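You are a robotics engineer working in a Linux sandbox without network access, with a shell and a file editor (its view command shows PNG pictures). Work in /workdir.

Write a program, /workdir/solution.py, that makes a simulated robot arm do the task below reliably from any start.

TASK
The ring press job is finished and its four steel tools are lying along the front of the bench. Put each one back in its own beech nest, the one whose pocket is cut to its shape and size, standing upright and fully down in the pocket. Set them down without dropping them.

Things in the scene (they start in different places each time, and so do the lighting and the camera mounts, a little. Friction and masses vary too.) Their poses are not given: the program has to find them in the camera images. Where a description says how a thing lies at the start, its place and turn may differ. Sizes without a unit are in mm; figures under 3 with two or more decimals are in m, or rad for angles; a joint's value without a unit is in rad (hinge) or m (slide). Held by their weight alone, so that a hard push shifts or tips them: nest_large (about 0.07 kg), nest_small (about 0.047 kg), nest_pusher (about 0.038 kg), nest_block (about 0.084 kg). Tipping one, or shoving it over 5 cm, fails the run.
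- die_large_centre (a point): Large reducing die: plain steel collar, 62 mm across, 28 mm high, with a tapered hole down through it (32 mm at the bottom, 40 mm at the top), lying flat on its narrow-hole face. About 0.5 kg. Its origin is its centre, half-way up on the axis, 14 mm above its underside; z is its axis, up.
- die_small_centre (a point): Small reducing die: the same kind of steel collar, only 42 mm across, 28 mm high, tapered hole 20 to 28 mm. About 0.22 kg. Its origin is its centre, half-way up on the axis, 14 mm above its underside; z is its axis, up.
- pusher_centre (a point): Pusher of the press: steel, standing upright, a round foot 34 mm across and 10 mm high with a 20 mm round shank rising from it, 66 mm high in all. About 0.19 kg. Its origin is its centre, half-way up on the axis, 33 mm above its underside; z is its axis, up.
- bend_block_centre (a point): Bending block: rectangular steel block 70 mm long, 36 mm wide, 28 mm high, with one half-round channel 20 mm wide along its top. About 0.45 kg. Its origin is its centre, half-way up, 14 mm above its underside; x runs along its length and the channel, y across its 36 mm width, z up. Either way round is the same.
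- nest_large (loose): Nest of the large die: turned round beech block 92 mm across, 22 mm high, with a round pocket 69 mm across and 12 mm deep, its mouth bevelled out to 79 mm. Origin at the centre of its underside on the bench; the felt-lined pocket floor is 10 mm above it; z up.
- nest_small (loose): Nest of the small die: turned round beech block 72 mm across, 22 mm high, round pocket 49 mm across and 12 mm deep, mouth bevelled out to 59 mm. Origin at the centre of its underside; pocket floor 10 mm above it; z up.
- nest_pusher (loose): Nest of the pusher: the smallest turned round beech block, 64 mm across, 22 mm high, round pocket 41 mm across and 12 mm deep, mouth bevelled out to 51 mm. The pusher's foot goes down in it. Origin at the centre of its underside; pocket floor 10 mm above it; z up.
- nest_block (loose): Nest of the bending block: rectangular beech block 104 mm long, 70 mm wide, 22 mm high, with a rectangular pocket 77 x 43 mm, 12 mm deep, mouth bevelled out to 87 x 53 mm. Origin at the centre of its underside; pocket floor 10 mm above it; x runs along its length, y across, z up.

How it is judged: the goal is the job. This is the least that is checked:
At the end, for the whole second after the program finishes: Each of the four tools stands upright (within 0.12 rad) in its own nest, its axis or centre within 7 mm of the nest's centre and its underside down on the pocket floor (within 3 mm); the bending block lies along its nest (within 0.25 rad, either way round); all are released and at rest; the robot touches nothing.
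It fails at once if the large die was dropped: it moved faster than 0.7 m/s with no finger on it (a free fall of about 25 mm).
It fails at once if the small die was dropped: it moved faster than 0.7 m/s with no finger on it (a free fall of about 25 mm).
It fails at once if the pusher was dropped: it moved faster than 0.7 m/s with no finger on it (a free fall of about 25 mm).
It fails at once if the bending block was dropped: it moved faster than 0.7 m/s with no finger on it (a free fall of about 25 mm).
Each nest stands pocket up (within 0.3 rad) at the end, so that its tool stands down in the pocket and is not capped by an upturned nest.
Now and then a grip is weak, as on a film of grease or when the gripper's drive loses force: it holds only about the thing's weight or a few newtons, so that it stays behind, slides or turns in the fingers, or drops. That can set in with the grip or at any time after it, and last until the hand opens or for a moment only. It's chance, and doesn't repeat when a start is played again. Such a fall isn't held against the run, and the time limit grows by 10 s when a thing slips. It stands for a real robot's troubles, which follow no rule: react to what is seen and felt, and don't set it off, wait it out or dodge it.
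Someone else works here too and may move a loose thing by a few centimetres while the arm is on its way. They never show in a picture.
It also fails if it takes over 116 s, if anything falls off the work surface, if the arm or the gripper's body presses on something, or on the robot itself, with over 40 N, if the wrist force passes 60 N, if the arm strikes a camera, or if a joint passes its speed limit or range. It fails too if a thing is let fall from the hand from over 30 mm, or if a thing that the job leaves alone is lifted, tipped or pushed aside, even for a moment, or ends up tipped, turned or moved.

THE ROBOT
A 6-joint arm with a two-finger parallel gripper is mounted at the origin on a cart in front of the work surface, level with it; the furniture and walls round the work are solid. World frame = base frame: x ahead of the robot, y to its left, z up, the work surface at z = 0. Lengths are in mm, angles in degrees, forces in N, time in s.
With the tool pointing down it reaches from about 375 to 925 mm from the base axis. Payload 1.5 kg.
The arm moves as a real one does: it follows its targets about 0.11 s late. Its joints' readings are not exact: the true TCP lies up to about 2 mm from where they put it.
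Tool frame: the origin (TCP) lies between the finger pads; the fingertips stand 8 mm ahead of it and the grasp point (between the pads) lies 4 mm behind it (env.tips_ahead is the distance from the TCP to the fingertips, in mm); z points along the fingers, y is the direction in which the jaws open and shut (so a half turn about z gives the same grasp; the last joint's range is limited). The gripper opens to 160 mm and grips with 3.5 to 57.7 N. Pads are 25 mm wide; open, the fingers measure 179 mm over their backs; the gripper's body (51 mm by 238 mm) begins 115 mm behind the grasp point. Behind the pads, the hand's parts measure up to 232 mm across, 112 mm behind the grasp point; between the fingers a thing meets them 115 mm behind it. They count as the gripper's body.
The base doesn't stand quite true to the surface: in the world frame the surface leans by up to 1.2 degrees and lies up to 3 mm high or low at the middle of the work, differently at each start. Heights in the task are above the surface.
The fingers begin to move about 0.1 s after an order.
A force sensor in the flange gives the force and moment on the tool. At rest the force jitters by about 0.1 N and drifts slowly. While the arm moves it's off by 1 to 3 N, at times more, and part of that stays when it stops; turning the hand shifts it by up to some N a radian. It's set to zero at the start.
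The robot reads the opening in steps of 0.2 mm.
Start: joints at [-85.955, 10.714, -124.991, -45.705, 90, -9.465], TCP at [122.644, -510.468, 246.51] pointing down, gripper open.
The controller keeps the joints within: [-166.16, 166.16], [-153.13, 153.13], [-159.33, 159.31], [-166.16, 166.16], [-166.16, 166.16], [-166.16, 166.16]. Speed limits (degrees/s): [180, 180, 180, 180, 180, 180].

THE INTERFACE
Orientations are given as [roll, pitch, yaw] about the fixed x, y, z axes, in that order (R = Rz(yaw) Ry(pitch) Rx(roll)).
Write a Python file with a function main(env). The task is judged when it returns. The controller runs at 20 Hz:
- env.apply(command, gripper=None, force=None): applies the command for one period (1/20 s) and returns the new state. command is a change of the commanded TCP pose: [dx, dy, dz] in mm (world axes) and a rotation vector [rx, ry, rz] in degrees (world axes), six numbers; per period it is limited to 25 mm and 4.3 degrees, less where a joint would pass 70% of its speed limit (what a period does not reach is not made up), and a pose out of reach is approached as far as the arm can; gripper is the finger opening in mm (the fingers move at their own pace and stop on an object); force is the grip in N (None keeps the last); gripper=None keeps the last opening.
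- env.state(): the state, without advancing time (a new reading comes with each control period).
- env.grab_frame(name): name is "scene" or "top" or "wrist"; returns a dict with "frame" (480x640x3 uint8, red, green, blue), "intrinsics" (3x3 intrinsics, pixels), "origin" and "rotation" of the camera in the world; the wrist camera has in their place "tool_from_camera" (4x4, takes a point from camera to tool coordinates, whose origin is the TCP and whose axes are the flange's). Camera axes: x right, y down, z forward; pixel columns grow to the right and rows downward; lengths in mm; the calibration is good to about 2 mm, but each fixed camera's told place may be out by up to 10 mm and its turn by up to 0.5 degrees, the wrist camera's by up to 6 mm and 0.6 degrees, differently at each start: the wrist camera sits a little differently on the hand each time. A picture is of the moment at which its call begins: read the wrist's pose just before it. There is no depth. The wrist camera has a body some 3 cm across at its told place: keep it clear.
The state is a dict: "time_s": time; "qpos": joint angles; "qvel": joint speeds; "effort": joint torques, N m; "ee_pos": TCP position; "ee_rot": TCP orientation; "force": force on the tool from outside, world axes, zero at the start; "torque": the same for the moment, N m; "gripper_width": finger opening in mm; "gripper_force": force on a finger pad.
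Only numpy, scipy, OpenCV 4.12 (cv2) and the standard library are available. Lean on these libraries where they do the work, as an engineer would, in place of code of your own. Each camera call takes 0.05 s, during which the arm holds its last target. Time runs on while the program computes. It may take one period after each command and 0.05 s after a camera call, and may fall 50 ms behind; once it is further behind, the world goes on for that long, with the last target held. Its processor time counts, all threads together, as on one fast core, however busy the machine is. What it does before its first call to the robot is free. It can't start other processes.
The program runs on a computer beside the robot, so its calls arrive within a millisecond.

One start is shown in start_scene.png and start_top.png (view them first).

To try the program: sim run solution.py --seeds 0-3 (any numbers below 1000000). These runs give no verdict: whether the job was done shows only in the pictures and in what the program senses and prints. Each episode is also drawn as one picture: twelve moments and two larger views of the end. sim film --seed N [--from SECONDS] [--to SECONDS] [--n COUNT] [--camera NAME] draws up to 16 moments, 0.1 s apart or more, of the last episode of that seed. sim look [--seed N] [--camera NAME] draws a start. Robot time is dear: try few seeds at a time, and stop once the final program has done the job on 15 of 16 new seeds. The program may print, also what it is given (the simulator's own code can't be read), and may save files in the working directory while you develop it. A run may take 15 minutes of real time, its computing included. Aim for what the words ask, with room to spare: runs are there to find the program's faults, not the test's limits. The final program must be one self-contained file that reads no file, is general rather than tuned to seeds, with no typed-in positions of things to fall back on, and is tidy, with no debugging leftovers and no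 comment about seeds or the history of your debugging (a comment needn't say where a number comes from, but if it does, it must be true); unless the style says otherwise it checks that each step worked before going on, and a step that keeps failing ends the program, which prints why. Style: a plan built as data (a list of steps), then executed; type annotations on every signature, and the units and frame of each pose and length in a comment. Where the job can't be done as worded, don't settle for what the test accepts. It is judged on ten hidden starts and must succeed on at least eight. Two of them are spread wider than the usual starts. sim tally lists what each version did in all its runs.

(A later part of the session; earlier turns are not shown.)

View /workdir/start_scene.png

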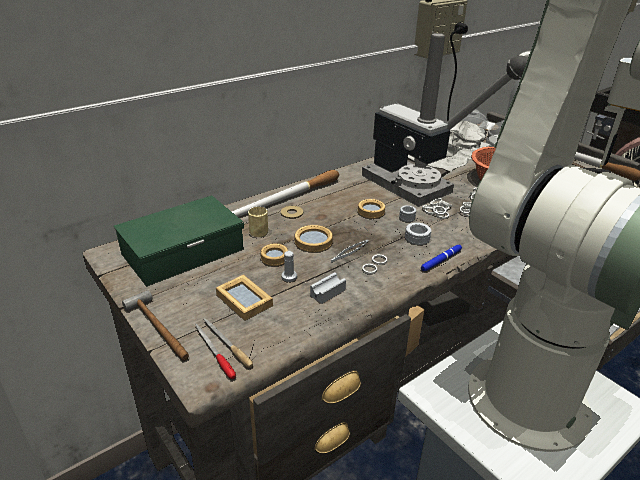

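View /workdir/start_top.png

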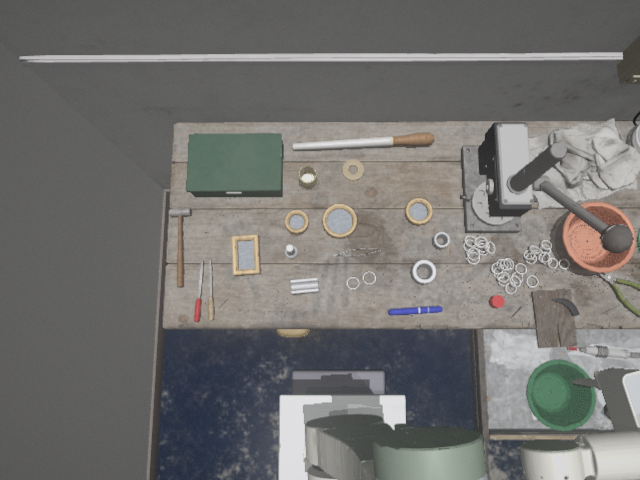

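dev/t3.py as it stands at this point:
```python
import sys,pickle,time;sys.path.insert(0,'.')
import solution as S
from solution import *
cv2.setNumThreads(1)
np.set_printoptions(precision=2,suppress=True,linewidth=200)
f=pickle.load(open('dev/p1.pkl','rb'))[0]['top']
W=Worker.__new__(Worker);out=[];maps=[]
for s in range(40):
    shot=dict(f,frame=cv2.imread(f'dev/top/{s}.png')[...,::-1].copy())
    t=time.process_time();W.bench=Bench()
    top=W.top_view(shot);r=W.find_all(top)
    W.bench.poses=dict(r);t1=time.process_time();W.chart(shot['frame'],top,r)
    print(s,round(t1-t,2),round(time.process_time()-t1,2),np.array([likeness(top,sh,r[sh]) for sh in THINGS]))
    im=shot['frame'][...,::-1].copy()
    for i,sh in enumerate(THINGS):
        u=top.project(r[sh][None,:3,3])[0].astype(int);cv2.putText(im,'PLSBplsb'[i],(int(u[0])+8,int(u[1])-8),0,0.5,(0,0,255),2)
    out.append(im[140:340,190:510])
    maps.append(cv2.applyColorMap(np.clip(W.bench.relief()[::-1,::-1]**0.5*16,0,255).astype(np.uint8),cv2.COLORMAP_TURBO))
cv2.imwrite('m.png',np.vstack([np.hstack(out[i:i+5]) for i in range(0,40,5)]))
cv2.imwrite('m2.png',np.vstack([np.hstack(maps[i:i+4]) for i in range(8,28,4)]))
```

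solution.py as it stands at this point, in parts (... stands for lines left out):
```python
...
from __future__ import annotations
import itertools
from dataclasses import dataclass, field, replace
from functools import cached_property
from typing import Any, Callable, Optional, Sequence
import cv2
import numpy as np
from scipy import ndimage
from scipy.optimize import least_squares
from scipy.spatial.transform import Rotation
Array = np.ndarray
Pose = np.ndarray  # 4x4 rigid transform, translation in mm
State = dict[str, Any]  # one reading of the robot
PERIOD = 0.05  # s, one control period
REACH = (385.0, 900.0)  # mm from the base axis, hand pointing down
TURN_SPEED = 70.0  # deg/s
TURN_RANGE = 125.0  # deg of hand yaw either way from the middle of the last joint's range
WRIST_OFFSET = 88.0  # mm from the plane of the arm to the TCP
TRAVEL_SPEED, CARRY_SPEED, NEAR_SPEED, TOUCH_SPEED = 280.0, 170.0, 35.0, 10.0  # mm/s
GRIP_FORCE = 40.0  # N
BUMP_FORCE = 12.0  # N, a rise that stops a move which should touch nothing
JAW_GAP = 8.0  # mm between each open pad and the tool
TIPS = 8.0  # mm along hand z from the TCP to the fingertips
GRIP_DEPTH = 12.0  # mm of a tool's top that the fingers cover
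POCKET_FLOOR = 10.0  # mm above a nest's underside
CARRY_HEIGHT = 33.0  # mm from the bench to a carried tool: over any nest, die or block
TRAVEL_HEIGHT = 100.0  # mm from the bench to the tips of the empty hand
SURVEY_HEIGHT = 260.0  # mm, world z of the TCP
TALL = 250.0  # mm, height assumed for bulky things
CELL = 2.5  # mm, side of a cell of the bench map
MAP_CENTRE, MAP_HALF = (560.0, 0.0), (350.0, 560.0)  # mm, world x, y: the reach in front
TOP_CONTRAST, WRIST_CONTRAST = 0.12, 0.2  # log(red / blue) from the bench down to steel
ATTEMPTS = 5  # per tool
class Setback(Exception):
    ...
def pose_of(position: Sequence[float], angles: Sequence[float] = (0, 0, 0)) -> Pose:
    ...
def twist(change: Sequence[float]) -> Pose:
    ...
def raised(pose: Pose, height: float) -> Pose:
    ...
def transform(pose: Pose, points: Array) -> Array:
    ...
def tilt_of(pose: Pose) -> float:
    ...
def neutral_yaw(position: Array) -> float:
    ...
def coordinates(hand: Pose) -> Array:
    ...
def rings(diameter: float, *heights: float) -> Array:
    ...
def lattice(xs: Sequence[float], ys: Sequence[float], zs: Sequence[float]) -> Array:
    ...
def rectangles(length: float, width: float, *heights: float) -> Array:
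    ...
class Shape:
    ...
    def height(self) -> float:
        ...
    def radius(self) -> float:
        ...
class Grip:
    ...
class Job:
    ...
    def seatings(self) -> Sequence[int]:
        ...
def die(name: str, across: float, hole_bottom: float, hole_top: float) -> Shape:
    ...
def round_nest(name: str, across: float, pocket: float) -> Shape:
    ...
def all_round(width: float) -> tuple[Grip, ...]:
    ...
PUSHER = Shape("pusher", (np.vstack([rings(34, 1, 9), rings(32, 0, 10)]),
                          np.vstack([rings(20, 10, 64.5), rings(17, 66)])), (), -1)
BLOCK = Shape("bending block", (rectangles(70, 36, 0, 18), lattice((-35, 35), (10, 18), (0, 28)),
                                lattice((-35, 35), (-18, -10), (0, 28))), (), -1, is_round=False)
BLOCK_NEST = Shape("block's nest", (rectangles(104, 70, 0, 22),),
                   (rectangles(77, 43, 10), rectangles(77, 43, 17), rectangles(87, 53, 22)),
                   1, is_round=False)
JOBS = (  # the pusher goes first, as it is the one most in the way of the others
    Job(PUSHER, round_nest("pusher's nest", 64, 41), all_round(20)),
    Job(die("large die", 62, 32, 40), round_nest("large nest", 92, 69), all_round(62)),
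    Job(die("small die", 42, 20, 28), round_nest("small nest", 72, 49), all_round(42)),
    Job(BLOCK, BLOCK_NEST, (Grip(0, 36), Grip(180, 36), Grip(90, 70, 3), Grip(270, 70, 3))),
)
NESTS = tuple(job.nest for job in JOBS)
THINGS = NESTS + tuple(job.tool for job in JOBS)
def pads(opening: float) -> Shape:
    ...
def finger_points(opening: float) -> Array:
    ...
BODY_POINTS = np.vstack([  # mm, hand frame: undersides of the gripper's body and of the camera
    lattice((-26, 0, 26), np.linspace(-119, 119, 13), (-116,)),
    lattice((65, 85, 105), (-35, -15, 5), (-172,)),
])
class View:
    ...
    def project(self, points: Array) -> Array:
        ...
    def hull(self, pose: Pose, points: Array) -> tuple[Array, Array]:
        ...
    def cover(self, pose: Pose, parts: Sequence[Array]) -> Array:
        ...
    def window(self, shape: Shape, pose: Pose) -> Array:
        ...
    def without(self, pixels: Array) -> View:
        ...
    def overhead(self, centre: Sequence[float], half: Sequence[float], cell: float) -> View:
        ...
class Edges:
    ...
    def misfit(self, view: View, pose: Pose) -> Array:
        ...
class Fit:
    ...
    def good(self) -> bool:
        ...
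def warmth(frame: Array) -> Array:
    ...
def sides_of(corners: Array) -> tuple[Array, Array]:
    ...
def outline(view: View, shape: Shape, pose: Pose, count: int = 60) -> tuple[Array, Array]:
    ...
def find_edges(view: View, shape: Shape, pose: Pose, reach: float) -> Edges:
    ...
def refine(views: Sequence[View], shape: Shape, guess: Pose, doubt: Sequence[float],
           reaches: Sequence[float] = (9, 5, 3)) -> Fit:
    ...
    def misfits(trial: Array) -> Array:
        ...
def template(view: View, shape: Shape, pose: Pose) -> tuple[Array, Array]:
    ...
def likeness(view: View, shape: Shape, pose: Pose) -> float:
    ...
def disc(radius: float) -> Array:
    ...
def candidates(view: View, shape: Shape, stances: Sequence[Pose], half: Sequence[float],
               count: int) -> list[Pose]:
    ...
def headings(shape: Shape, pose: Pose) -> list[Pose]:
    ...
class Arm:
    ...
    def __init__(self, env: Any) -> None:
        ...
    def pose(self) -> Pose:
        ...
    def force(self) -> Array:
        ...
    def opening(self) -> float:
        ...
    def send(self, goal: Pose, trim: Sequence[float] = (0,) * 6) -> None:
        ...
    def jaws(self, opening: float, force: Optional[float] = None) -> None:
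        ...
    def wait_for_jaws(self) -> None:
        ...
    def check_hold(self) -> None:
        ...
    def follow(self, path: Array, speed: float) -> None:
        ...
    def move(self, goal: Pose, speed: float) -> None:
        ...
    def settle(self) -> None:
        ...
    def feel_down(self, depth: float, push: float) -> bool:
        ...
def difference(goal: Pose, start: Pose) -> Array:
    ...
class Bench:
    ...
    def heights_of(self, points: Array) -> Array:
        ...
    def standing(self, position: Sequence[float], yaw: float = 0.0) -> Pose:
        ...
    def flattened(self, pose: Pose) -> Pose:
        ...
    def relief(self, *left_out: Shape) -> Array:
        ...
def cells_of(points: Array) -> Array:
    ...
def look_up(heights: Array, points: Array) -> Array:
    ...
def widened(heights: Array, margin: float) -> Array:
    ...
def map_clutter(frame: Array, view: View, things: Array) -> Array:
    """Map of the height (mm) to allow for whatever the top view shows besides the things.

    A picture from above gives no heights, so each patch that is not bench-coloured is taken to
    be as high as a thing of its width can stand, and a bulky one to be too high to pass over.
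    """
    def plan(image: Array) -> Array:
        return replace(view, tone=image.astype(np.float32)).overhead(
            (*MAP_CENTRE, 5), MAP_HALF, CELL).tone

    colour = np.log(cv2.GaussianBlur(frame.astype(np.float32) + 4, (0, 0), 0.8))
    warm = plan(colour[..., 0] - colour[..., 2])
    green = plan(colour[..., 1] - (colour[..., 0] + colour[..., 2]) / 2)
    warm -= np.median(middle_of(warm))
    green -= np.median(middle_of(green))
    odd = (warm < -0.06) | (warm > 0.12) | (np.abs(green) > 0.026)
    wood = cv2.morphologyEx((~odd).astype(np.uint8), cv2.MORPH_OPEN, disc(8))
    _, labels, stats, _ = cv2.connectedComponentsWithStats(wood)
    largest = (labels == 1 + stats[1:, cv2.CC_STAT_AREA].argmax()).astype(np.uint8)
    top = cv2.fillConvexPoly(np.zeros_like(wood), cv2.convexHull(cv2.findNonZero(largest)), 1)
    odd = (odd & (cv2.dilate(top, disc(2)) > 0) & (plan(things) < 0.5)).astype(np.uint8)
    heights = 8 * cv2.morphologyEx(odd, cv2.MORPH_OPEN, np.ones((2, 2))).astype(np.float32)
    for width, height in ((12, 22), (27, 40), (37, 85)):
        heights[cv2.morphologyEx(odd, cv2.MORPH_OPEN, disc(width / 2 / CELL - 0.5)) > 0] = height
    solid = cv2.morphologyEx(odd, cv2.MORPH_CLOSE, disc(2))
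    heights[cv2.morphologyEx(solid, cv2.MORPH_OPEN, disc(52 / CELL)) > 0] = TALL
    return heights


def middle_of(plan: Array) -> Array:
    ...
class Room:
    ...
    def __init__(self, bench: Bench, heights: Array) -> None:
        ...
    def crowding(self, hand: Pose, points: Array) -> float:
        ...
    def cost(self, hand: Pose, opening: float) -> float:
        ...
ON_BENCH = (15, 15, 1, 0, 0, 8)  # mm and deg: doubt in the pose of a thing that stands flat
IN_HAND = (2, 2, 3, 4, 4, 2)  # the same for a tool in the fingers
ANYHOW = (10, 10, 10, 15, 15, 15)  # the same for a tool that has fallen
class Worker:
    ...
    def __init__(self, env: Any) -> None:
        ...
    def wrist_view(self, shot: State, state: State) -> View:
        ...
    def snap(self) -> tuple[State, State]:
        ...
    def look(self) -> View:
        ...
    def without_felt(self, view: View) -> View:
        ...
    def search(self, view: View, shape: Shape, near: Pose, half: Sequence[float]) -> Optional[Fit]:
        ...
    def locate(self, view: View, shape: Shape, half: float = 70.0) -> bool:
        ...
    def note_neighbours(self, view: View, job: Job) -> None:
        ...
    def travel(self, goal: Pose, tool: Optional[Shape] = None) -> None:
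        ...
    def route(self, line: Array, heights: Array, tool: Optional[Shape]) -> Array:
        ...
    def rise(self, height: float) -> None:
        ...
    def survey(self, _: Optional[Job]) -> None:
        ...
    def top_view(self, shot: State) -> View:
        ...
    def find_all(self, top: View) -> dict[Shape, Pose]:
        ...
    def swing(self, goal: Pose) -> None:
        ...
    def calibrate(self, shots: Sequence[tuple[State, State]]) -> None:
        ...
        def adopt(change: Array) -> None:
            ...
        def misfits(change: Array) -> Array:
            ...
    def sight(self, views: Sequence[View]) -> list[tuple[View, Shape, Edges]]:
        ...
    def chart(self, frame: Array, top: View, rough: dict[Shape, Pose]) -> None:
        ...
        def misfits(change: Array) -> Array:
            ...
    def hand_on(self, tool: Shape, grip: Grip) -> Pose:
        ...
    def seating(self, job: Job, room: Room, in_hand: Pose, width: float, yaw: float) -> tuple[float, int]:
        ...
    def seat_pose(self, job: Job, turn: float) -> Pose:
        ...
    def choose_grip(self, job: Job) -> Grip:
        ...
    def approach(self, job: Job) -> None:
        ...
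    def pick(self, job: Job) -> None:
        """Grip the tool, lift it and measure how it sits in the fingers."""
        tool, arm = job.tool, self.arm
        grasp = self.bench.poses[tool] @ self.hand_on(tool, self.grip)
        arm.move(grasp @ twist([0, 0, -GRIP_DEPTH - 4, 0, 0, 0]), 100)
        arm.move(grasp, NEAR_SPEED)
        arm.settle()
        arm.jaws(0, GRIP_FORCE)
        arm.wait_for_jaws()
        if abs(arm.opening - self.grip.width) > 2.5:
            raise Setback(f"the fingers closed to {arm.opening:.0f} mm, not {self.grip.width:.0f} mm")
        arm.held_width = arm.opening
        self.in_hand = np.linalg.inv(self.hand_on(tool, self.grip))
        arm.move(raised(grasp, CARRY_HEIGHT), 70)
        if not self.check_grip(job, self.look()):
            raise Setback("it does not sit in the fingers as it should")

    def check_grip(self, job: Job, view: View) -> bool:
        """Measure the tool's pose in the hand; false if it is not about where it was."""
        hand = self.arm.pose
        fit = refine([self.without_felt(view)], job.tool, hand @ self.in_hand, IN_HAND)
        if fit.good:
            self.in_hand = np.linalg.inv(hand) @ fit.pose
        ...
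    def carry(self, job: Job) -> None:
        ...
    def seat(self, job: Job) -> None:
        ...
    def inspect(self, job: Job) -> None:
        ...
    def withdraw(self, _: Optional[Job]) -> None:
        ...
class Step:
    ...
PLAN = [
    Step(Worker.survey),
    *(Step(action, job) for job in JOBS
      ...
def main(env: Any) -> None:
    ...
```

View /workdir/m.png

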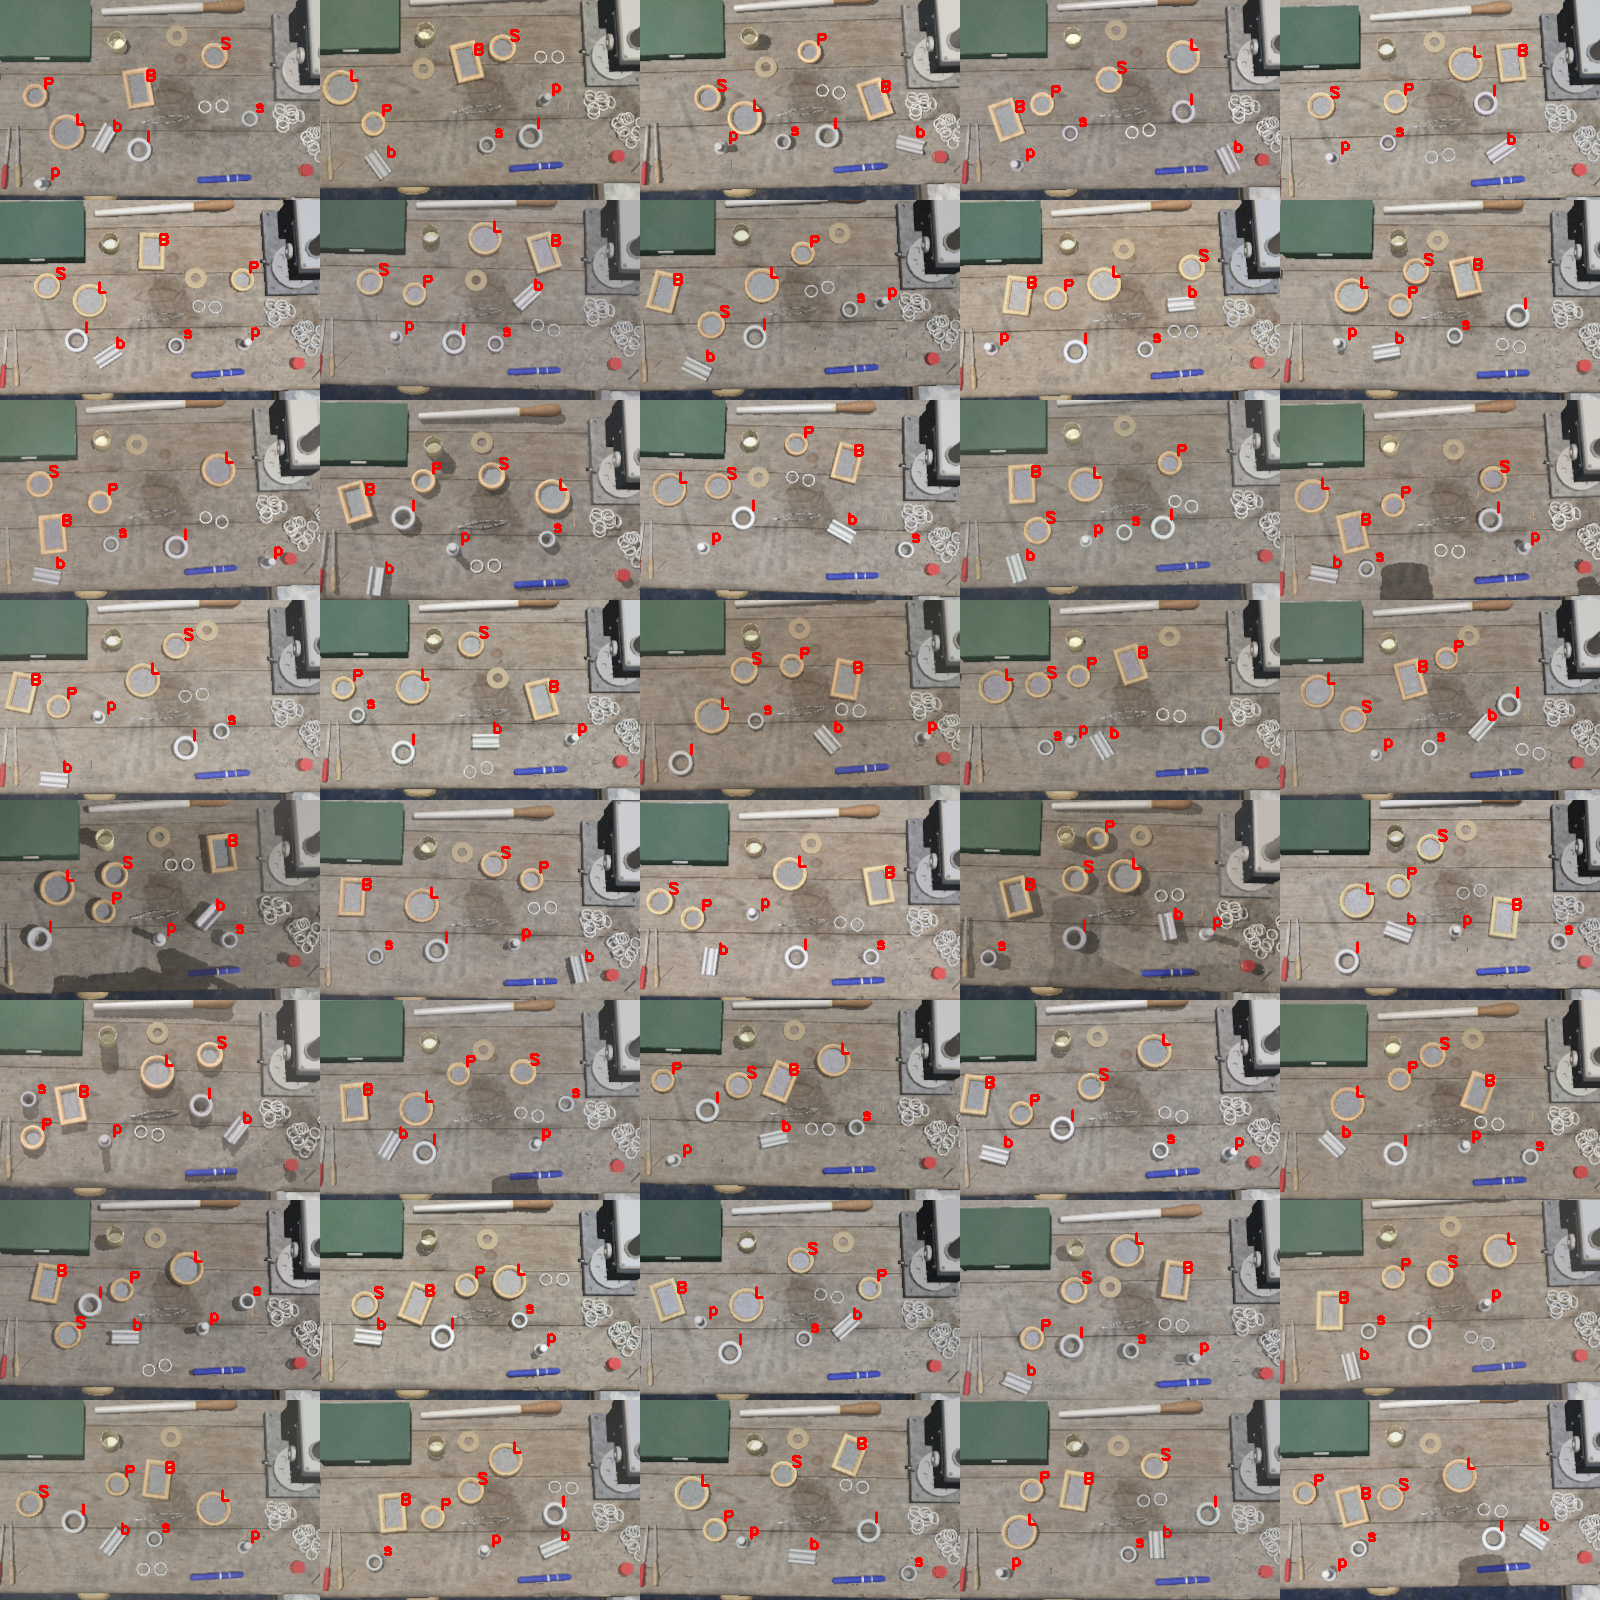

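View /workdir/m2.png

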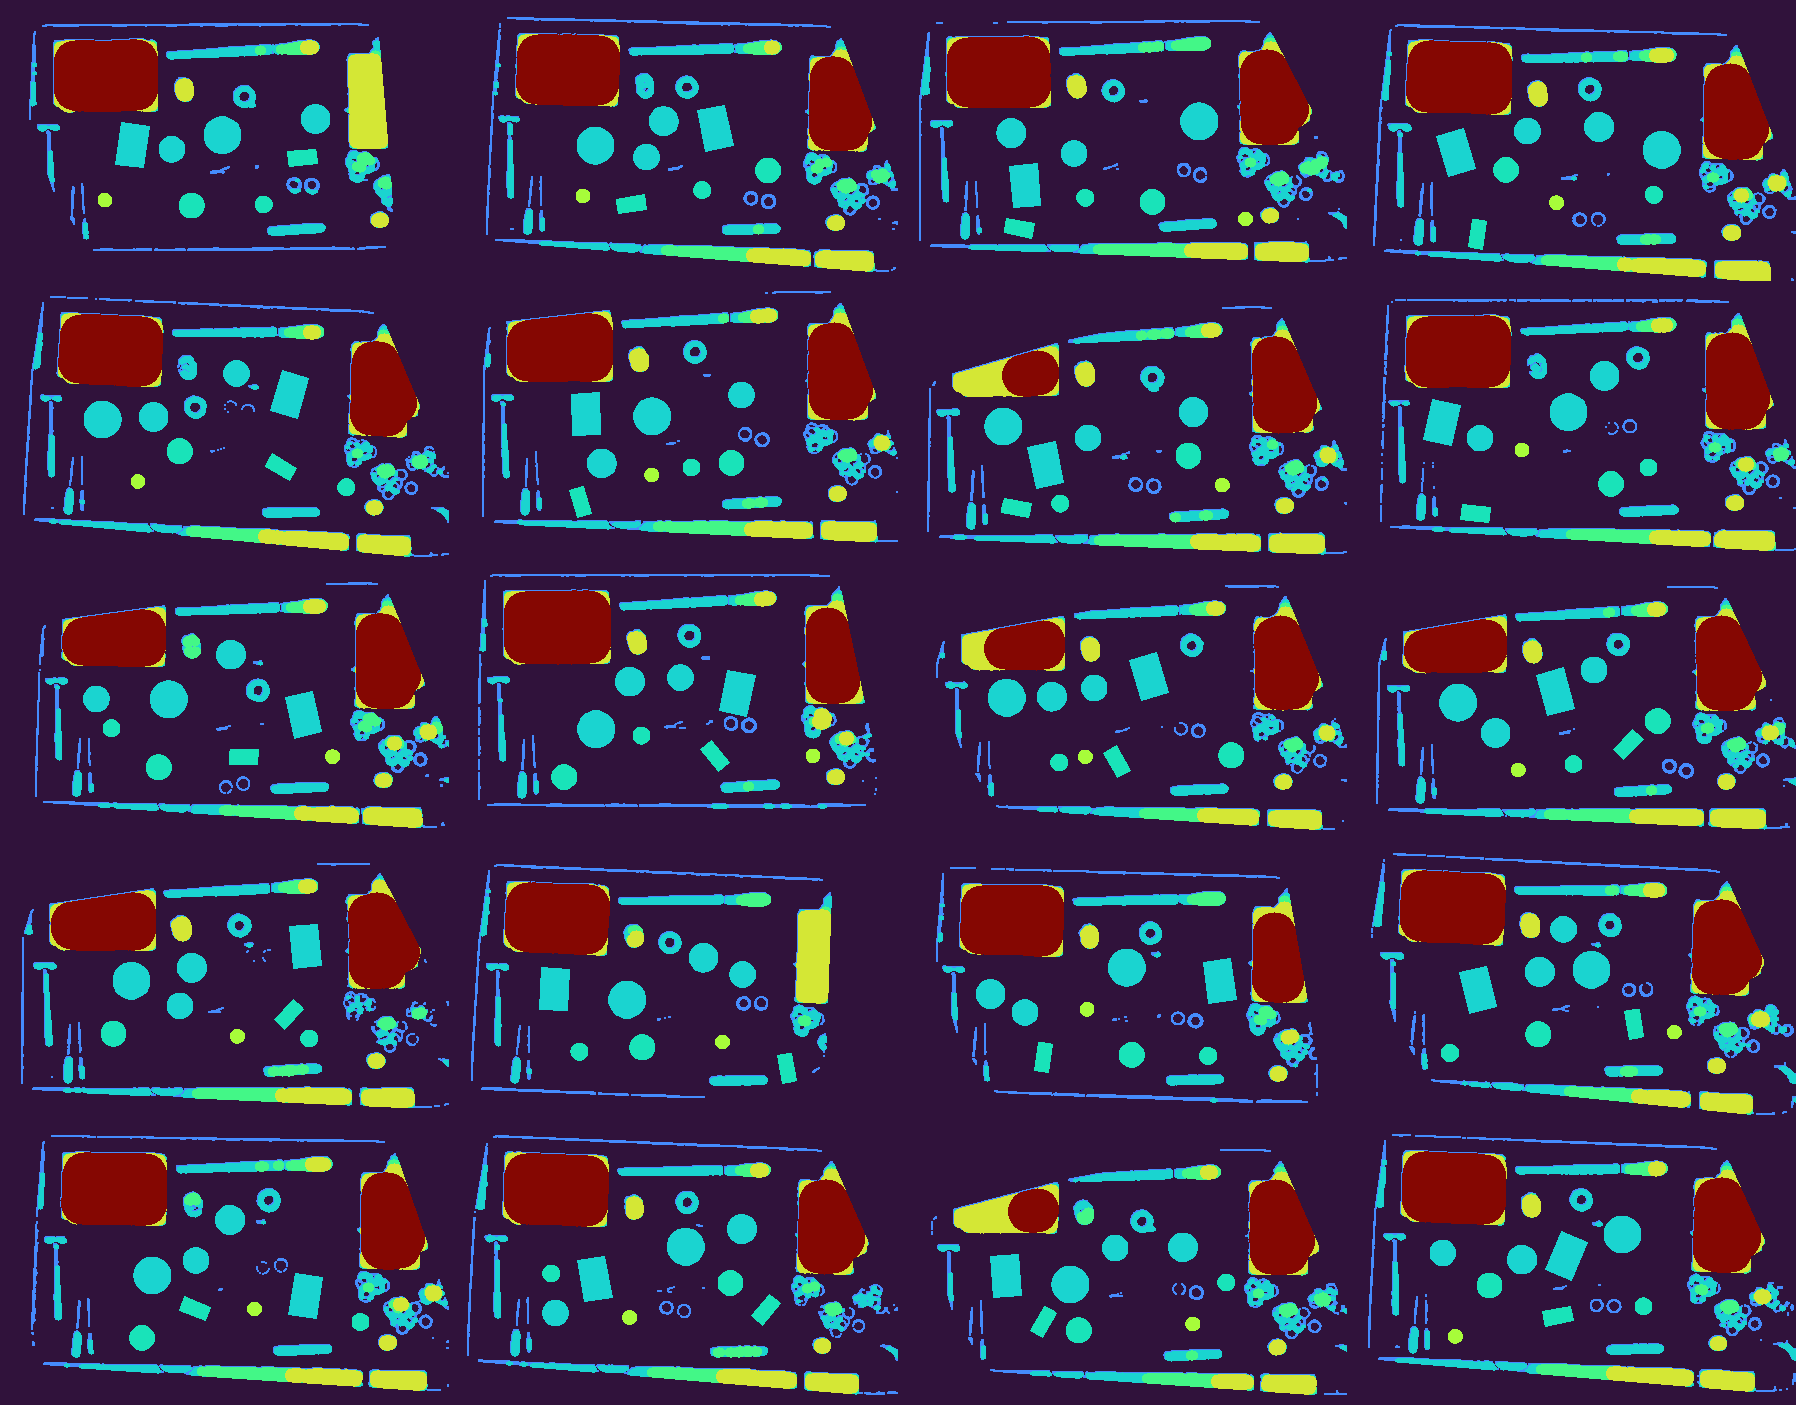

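```bash
cd /workdir; python3 - <<'E'
s=open('solution.py').read()
a=s.index("    odd = (warm < -0.06)");b=s.index("    heights = 8 * cv2")
s=s[:a]+'''    tinted = cv2.morphologyEx((np.abs(green) > 0.026).astype(np.uint8), cv2.MORPH_OPEN, np.ones((2, 2)))
    odd = cv2.morphologyEx(tinted, cv2.MORPH_CLOSE, disc(3)) | (warm < -0.06) | (warm > 0.12)
    columns = odd.shape[1]
    front_edge = np.argmax(odd[:, columns // 4:-columns // 4].mean(axis=1) < 0.25)
    odd[:front_edge] = 0
    odd[plan(things) > 0.5] = 0
'''+s[b:]
open('solution.py','w').write(s)
E
OMP_NUM_THREADS=1 python3 dev/t3.py >/dev/null
cat > dev/wrap.py <<'E'

# ======== development harness
import pickle, time as _time, os
class Rec:
    def __init__(s, env): s.env=env; s.log=[]; s.shots=[]; s.tips_ahead=env.tips_ahead; s.tag=''
    def state(s): return s.env.state()
    def apply(s,c,gripper=None,force=None):
        st=s.env.apply(c,gripper=gripper,force=force); s.log.append((s.tag,st)); return st
    def grab_frame(s,n):
        st=s.env.state(); f=s.env.grab_frame(n); s.shots.append((s.tag,n,st,f)); return f
_main=main
def main(env):
    np.set_printoptions(precision=1,suppress=True,linewidth=200)
    rec=Rec(env); ws=[]; notes=[]
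    def say(*a):
        line=f"{env.state()['time_s']:6.2f} "+' '.join(str(x) for x in a); notes.append(line)
        if VERBOSE or '!!' in line or '==' in line: print(line)
    def six(p): return np.r_[p[:3,3],Rotation.from_matrix(p[:3,:3]).as_euler('xyz',degrees=True)]
    oi=Worker.__init__
    def init(s,e): oi(s,e); ws.append(s)
    Worker.__init__=init
    orf=globals()['refine']; last=[None]
    def rf(*a,**k):
        last[0]=orf(*a,**k); return last[0]
    globals()['refine']=rf
    def wrap(name):
        o=getattr(Worker,name)
        def w(s,*a,**k):
            before=dict(s.bench.poses)
            if name in STEPS: rec.tag=name+(' '+a[0].tool.name if a[0] else '')
            try: r=o(s,*a,**k)
            except Setback as e:
                if name in STEPS: say('!!',rec.tag,e)
                raise
            f=last[0]; q=f'sup {f.support:.2f} seen {f.seen:.2f}' if f else ''
            if name=='locate':
                d=difference(s.bench.poses[a[1]],before[a[1]])
                say('   locate',a[1].name,r,d,q,'!!' if not r or np.linalg.norm(d[:2])>5 else '')
            elif name=='check_grip': say('   grip',r,six(s.hand_on(a[0].tool,s.grip)@s.in_hand),q,'' if r else '!!')
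            elif name=='calibrate': say('   mount',s.mount[:3,3],'told',np.array(a[0][0][0]['tool_from_camera'])[:3,3],'surf',six(s.bench.surface))
            elif name=='sight': say('   sight',[(sh.name,len(e.points)) for v,sh,e in r])
            elif name=='inspect': say('== seated',a[0].tool.name,six(np.linalg.inv(s.bench.poses[a[0].nest])@s.bench.poses[a[0].tool])[[0,1,2,5]],q,'grip',s.grip.width)
            else: say(rec.tag,coordinates(s.arm.pose),round(s.arm.opening,1))
            return r
        w.__name__=name; setattr(Worker,name,w); return w
    STEPS=[n for n in('survey','approach','pick','carry','seat','inspect','withdraw','recover','stand_up','find_fallen','set_down') if hasattr(Worker,n)]
    new={n:wrap(n) for n in STEPS+['locate','check_grip','calibrate','sight']}
    PLAN[:]=[replace(st,action=new[st.action.__name__]) for st in PLAN]
    ofd=Arm.feel_down
    def fd(s,d,p):
        z=s.target[2,3]; r=ofd(s,d,p); say('   feel',r,round(z-s.pose[2,3],2)); return r
    Arm.feel_down=fd
    try:
        if 'before' in globals(): before(rec,say,ws)
        _main(rec)
        say('== end')
        if 'after' in globals(): after(rec,ws[0],say)
    finally:
        o=rec.shots[0][3]['origin']
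        n=len(os.listdir('dev/rec'))
        print('rec',n)
        w=ws[0]
        pickle.dump(dict(log=rec.log,shots=rec.shots,notes=notes,mount=w.mount,level=w.wrist_level,surface=w.bench.surface,clutter=w.bench.clutter,poses={k.name:v for k,v in w.bench.poses.items()}),open(f'dev/rec/{n}_{int(o[0]*100)}.pkl','wb'))
E
cat > dev/touch.py <<'E'
def after(rec,w,say):
    arm=w.arm; rec.tag='touch'
    free=ndimage.distance_transform_edt(w.bench.relief()==0)*CELL
    for x0,y0 in((430,120),(560,-60)):
        P=lattice(np.arange(x0-50,x0+50,5),np.arange(y0-90,y0+90,5),(0,))
        p=P[look_up(free,P).argmax()]
        g=w.bench.standing(p)@pose_of((0,0,TIPS),(180,0,0))
        arm.jaws(10); w.travel(raised(g,40)); arm.move(raised(g,5),50); arm.settle()
        for k in range(6): arm.send(arm.target)
        f0=arm.force[2]
        for k in range(70):
            arm.send(raised(arm.target,-0.15))
            if arm.force[2]-f0>0.8: say('== touch',round(arm.target[2,3]-g[2,3],2),round(arm.pose[2,3]-g[2,3],2),round(arm.force[2]-f0,1))
            if arm.force[2]-f0>10: break
        arm.target=raised(arm.target,0); arm.send(raised(arm.target,3)); arm.send(raised(arm.target,3));arm.send(raised(arm.target,3));arm.send(raised(arm.target,3));arm.send(arm.target);arm.send(arm.target); w.rise(80)
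E
cat > dev/run.sh <<'E'
#!/bin/bash
# usage: run.sh seeds verbose [extra]
cd /workdir; mkdir -p dev/rec
(cat solution.py; echo "VERBOSE=$2"; cat dev/wrap.py; [ -n "$3" ] && cat $3) > dev/trial.py
sim run dev/trial.py --seeds $1
E
chmod +x dev/run.sh; dev/run.sh 1 1 dev/touch.py
```

View /workdir/m2.png

```text
seed 1: ran (46.99 s, 1.44 s of it while the program computed)
  peaks (forces smoothed over 0.04 s; joint_speed as a share of its limit): {'wrist_N': 14.14, 'joint_speed': 0.31}
  printed:
      6.97    sight [("pusher's nest", 83), ("pusher's nest", 118), ('large nest', 57), ('large nest', 118), ('large nest', 119), ('small nest', 113), ('small nest', 118), ('small nest', 67), ("block's nest", 119), ("block's nest", 119), ("block's nest", 105), ('pusher', 73), ('pusher', 85), ('large die', 110), ('large die', 76), ('small die', 104), ('small die', 92), ('small die', 72), ('bending block', 71), ('bending block', 43), ('bending block', 69)]
      7.16    mount [  85.2  -13.4 -190. ] told [  83.1  -16.3 -191.5] surf [560.    0.   -0.6   0.1   0.6   0. ]
      7.16 survey [519.1 194.6 260.3 180.   -0.   39.9] 160.0
      9.49    locate small die False [0. 0. 0. 0. 0. 0.] sup 0.09 seen 0.77 !!
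      9.49    locate pusher True [-1.2 -0.9  0.3  0.  -0.   0. ] sup 1.00 seen 1.00 
      9.49 approach pusher [ 539.9 -217.1  101.   180.     0.6  -14.2] 36.0
     12.44    grip True [-0.  -0.1  1.1 -0.1  0.3 -0. ] sup 1.00 seen 0.54 
     12.44 pick pusher [ 538.1 -218.2   94.4  180.     0.6  -14.2] 19.0
     15.79    locate pusher's nest True [ 0.3 -0.1 -0.1  0.  -0.   0. ] sup 1.00 seen 0.58 
     15.79    grip False [-0.  -0.1  1.1 -0.1  0.3 -0. ] sup 1.00 seen 0.14 !!
     15.79 carry pusher [481.4 230.8  94.4 180.1   0.3 -16.5] 19.0
     17.64    feel True 2.48
     18.99 seat pusher [482.3 231.1 119.3 180.2   0.2 -16.5] 36.0
     19.19    locate pusher's nest True [ 0.2  0.2 -0.2  0.  -0.   0. ] sup 1.00 seen 0.41 
     19.19 == seated pusher [ 1.1  0.2  9.9 -0. ] sup 1.00 seen 0.34 grip 20
     21.64    locate large die True [-0.2 -0.8  1.7  0.  -0.   0. ] sup 0.99 seen 1.00 
     21.64 approach large die [ 443.3 -176.3   64.4  180.2    0.5   14.7] 78.0
     25.04    grip True [-0.2 -0.  -0.4 -0.7  1.7 -0. ] sup 1.00 seen 0.84 
     25.04 pick large die [ 442.2 -176.8   58.7  180.3    0.5   14.7] 61.2
     29.19    locate large nest True [ 0.1 -1.1 -0.3  0.  -0.   0. ] sup 1.00 seen 0.45 
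     29.19    grip False [-0.2 -0.  -0.4 -0.7  1.7 -0. ] sup 1.00 seen 0.18 !!
     29.19 carry large die [578.6 318.6  57.3 180.6  -1.4  33. ] 61.2
     31.54    feel True 4.05
     32.89 seat large die [578.6 317.2  80.1 180.6  -1.4  33. ] 78.0
     33.49    locate large nest True [ 0.   0.1 -1.7  0.  -0.   0. ] sup 1.00 seen 0.61 
     33.49 !! inspect large die it is not down in its pocket
    Stopped at 'inspect': it is not down in its pocket.
     33.49 == end
     38.44 == touch 0.8 0.85 1.5
     38.49 == touch 0.65 0.84 3.2
     38.54 == touch 0.5 0.82 5.2
     38.59 == touch 0.35 0.81 7.4
     38.64 == touch 0.2 0.8 9.3
     38.69 == touch 0.05 0.79 11.2
     44.19 == touch 1.1 1.12 0.9
     44.29 == touch 0.8 0.87 2.7
     44.34 == touch 0.65 0.86 5.0
     44.39 == touch 0.5 0.85 6.9
     44.44 == touch 0.35 0.84 9.5
     44.49 == touch 0.2 0.83 11.7
    rec 0
seed 1 drawn, picture: /workdir/pics/film_3_1.png
1 run
```

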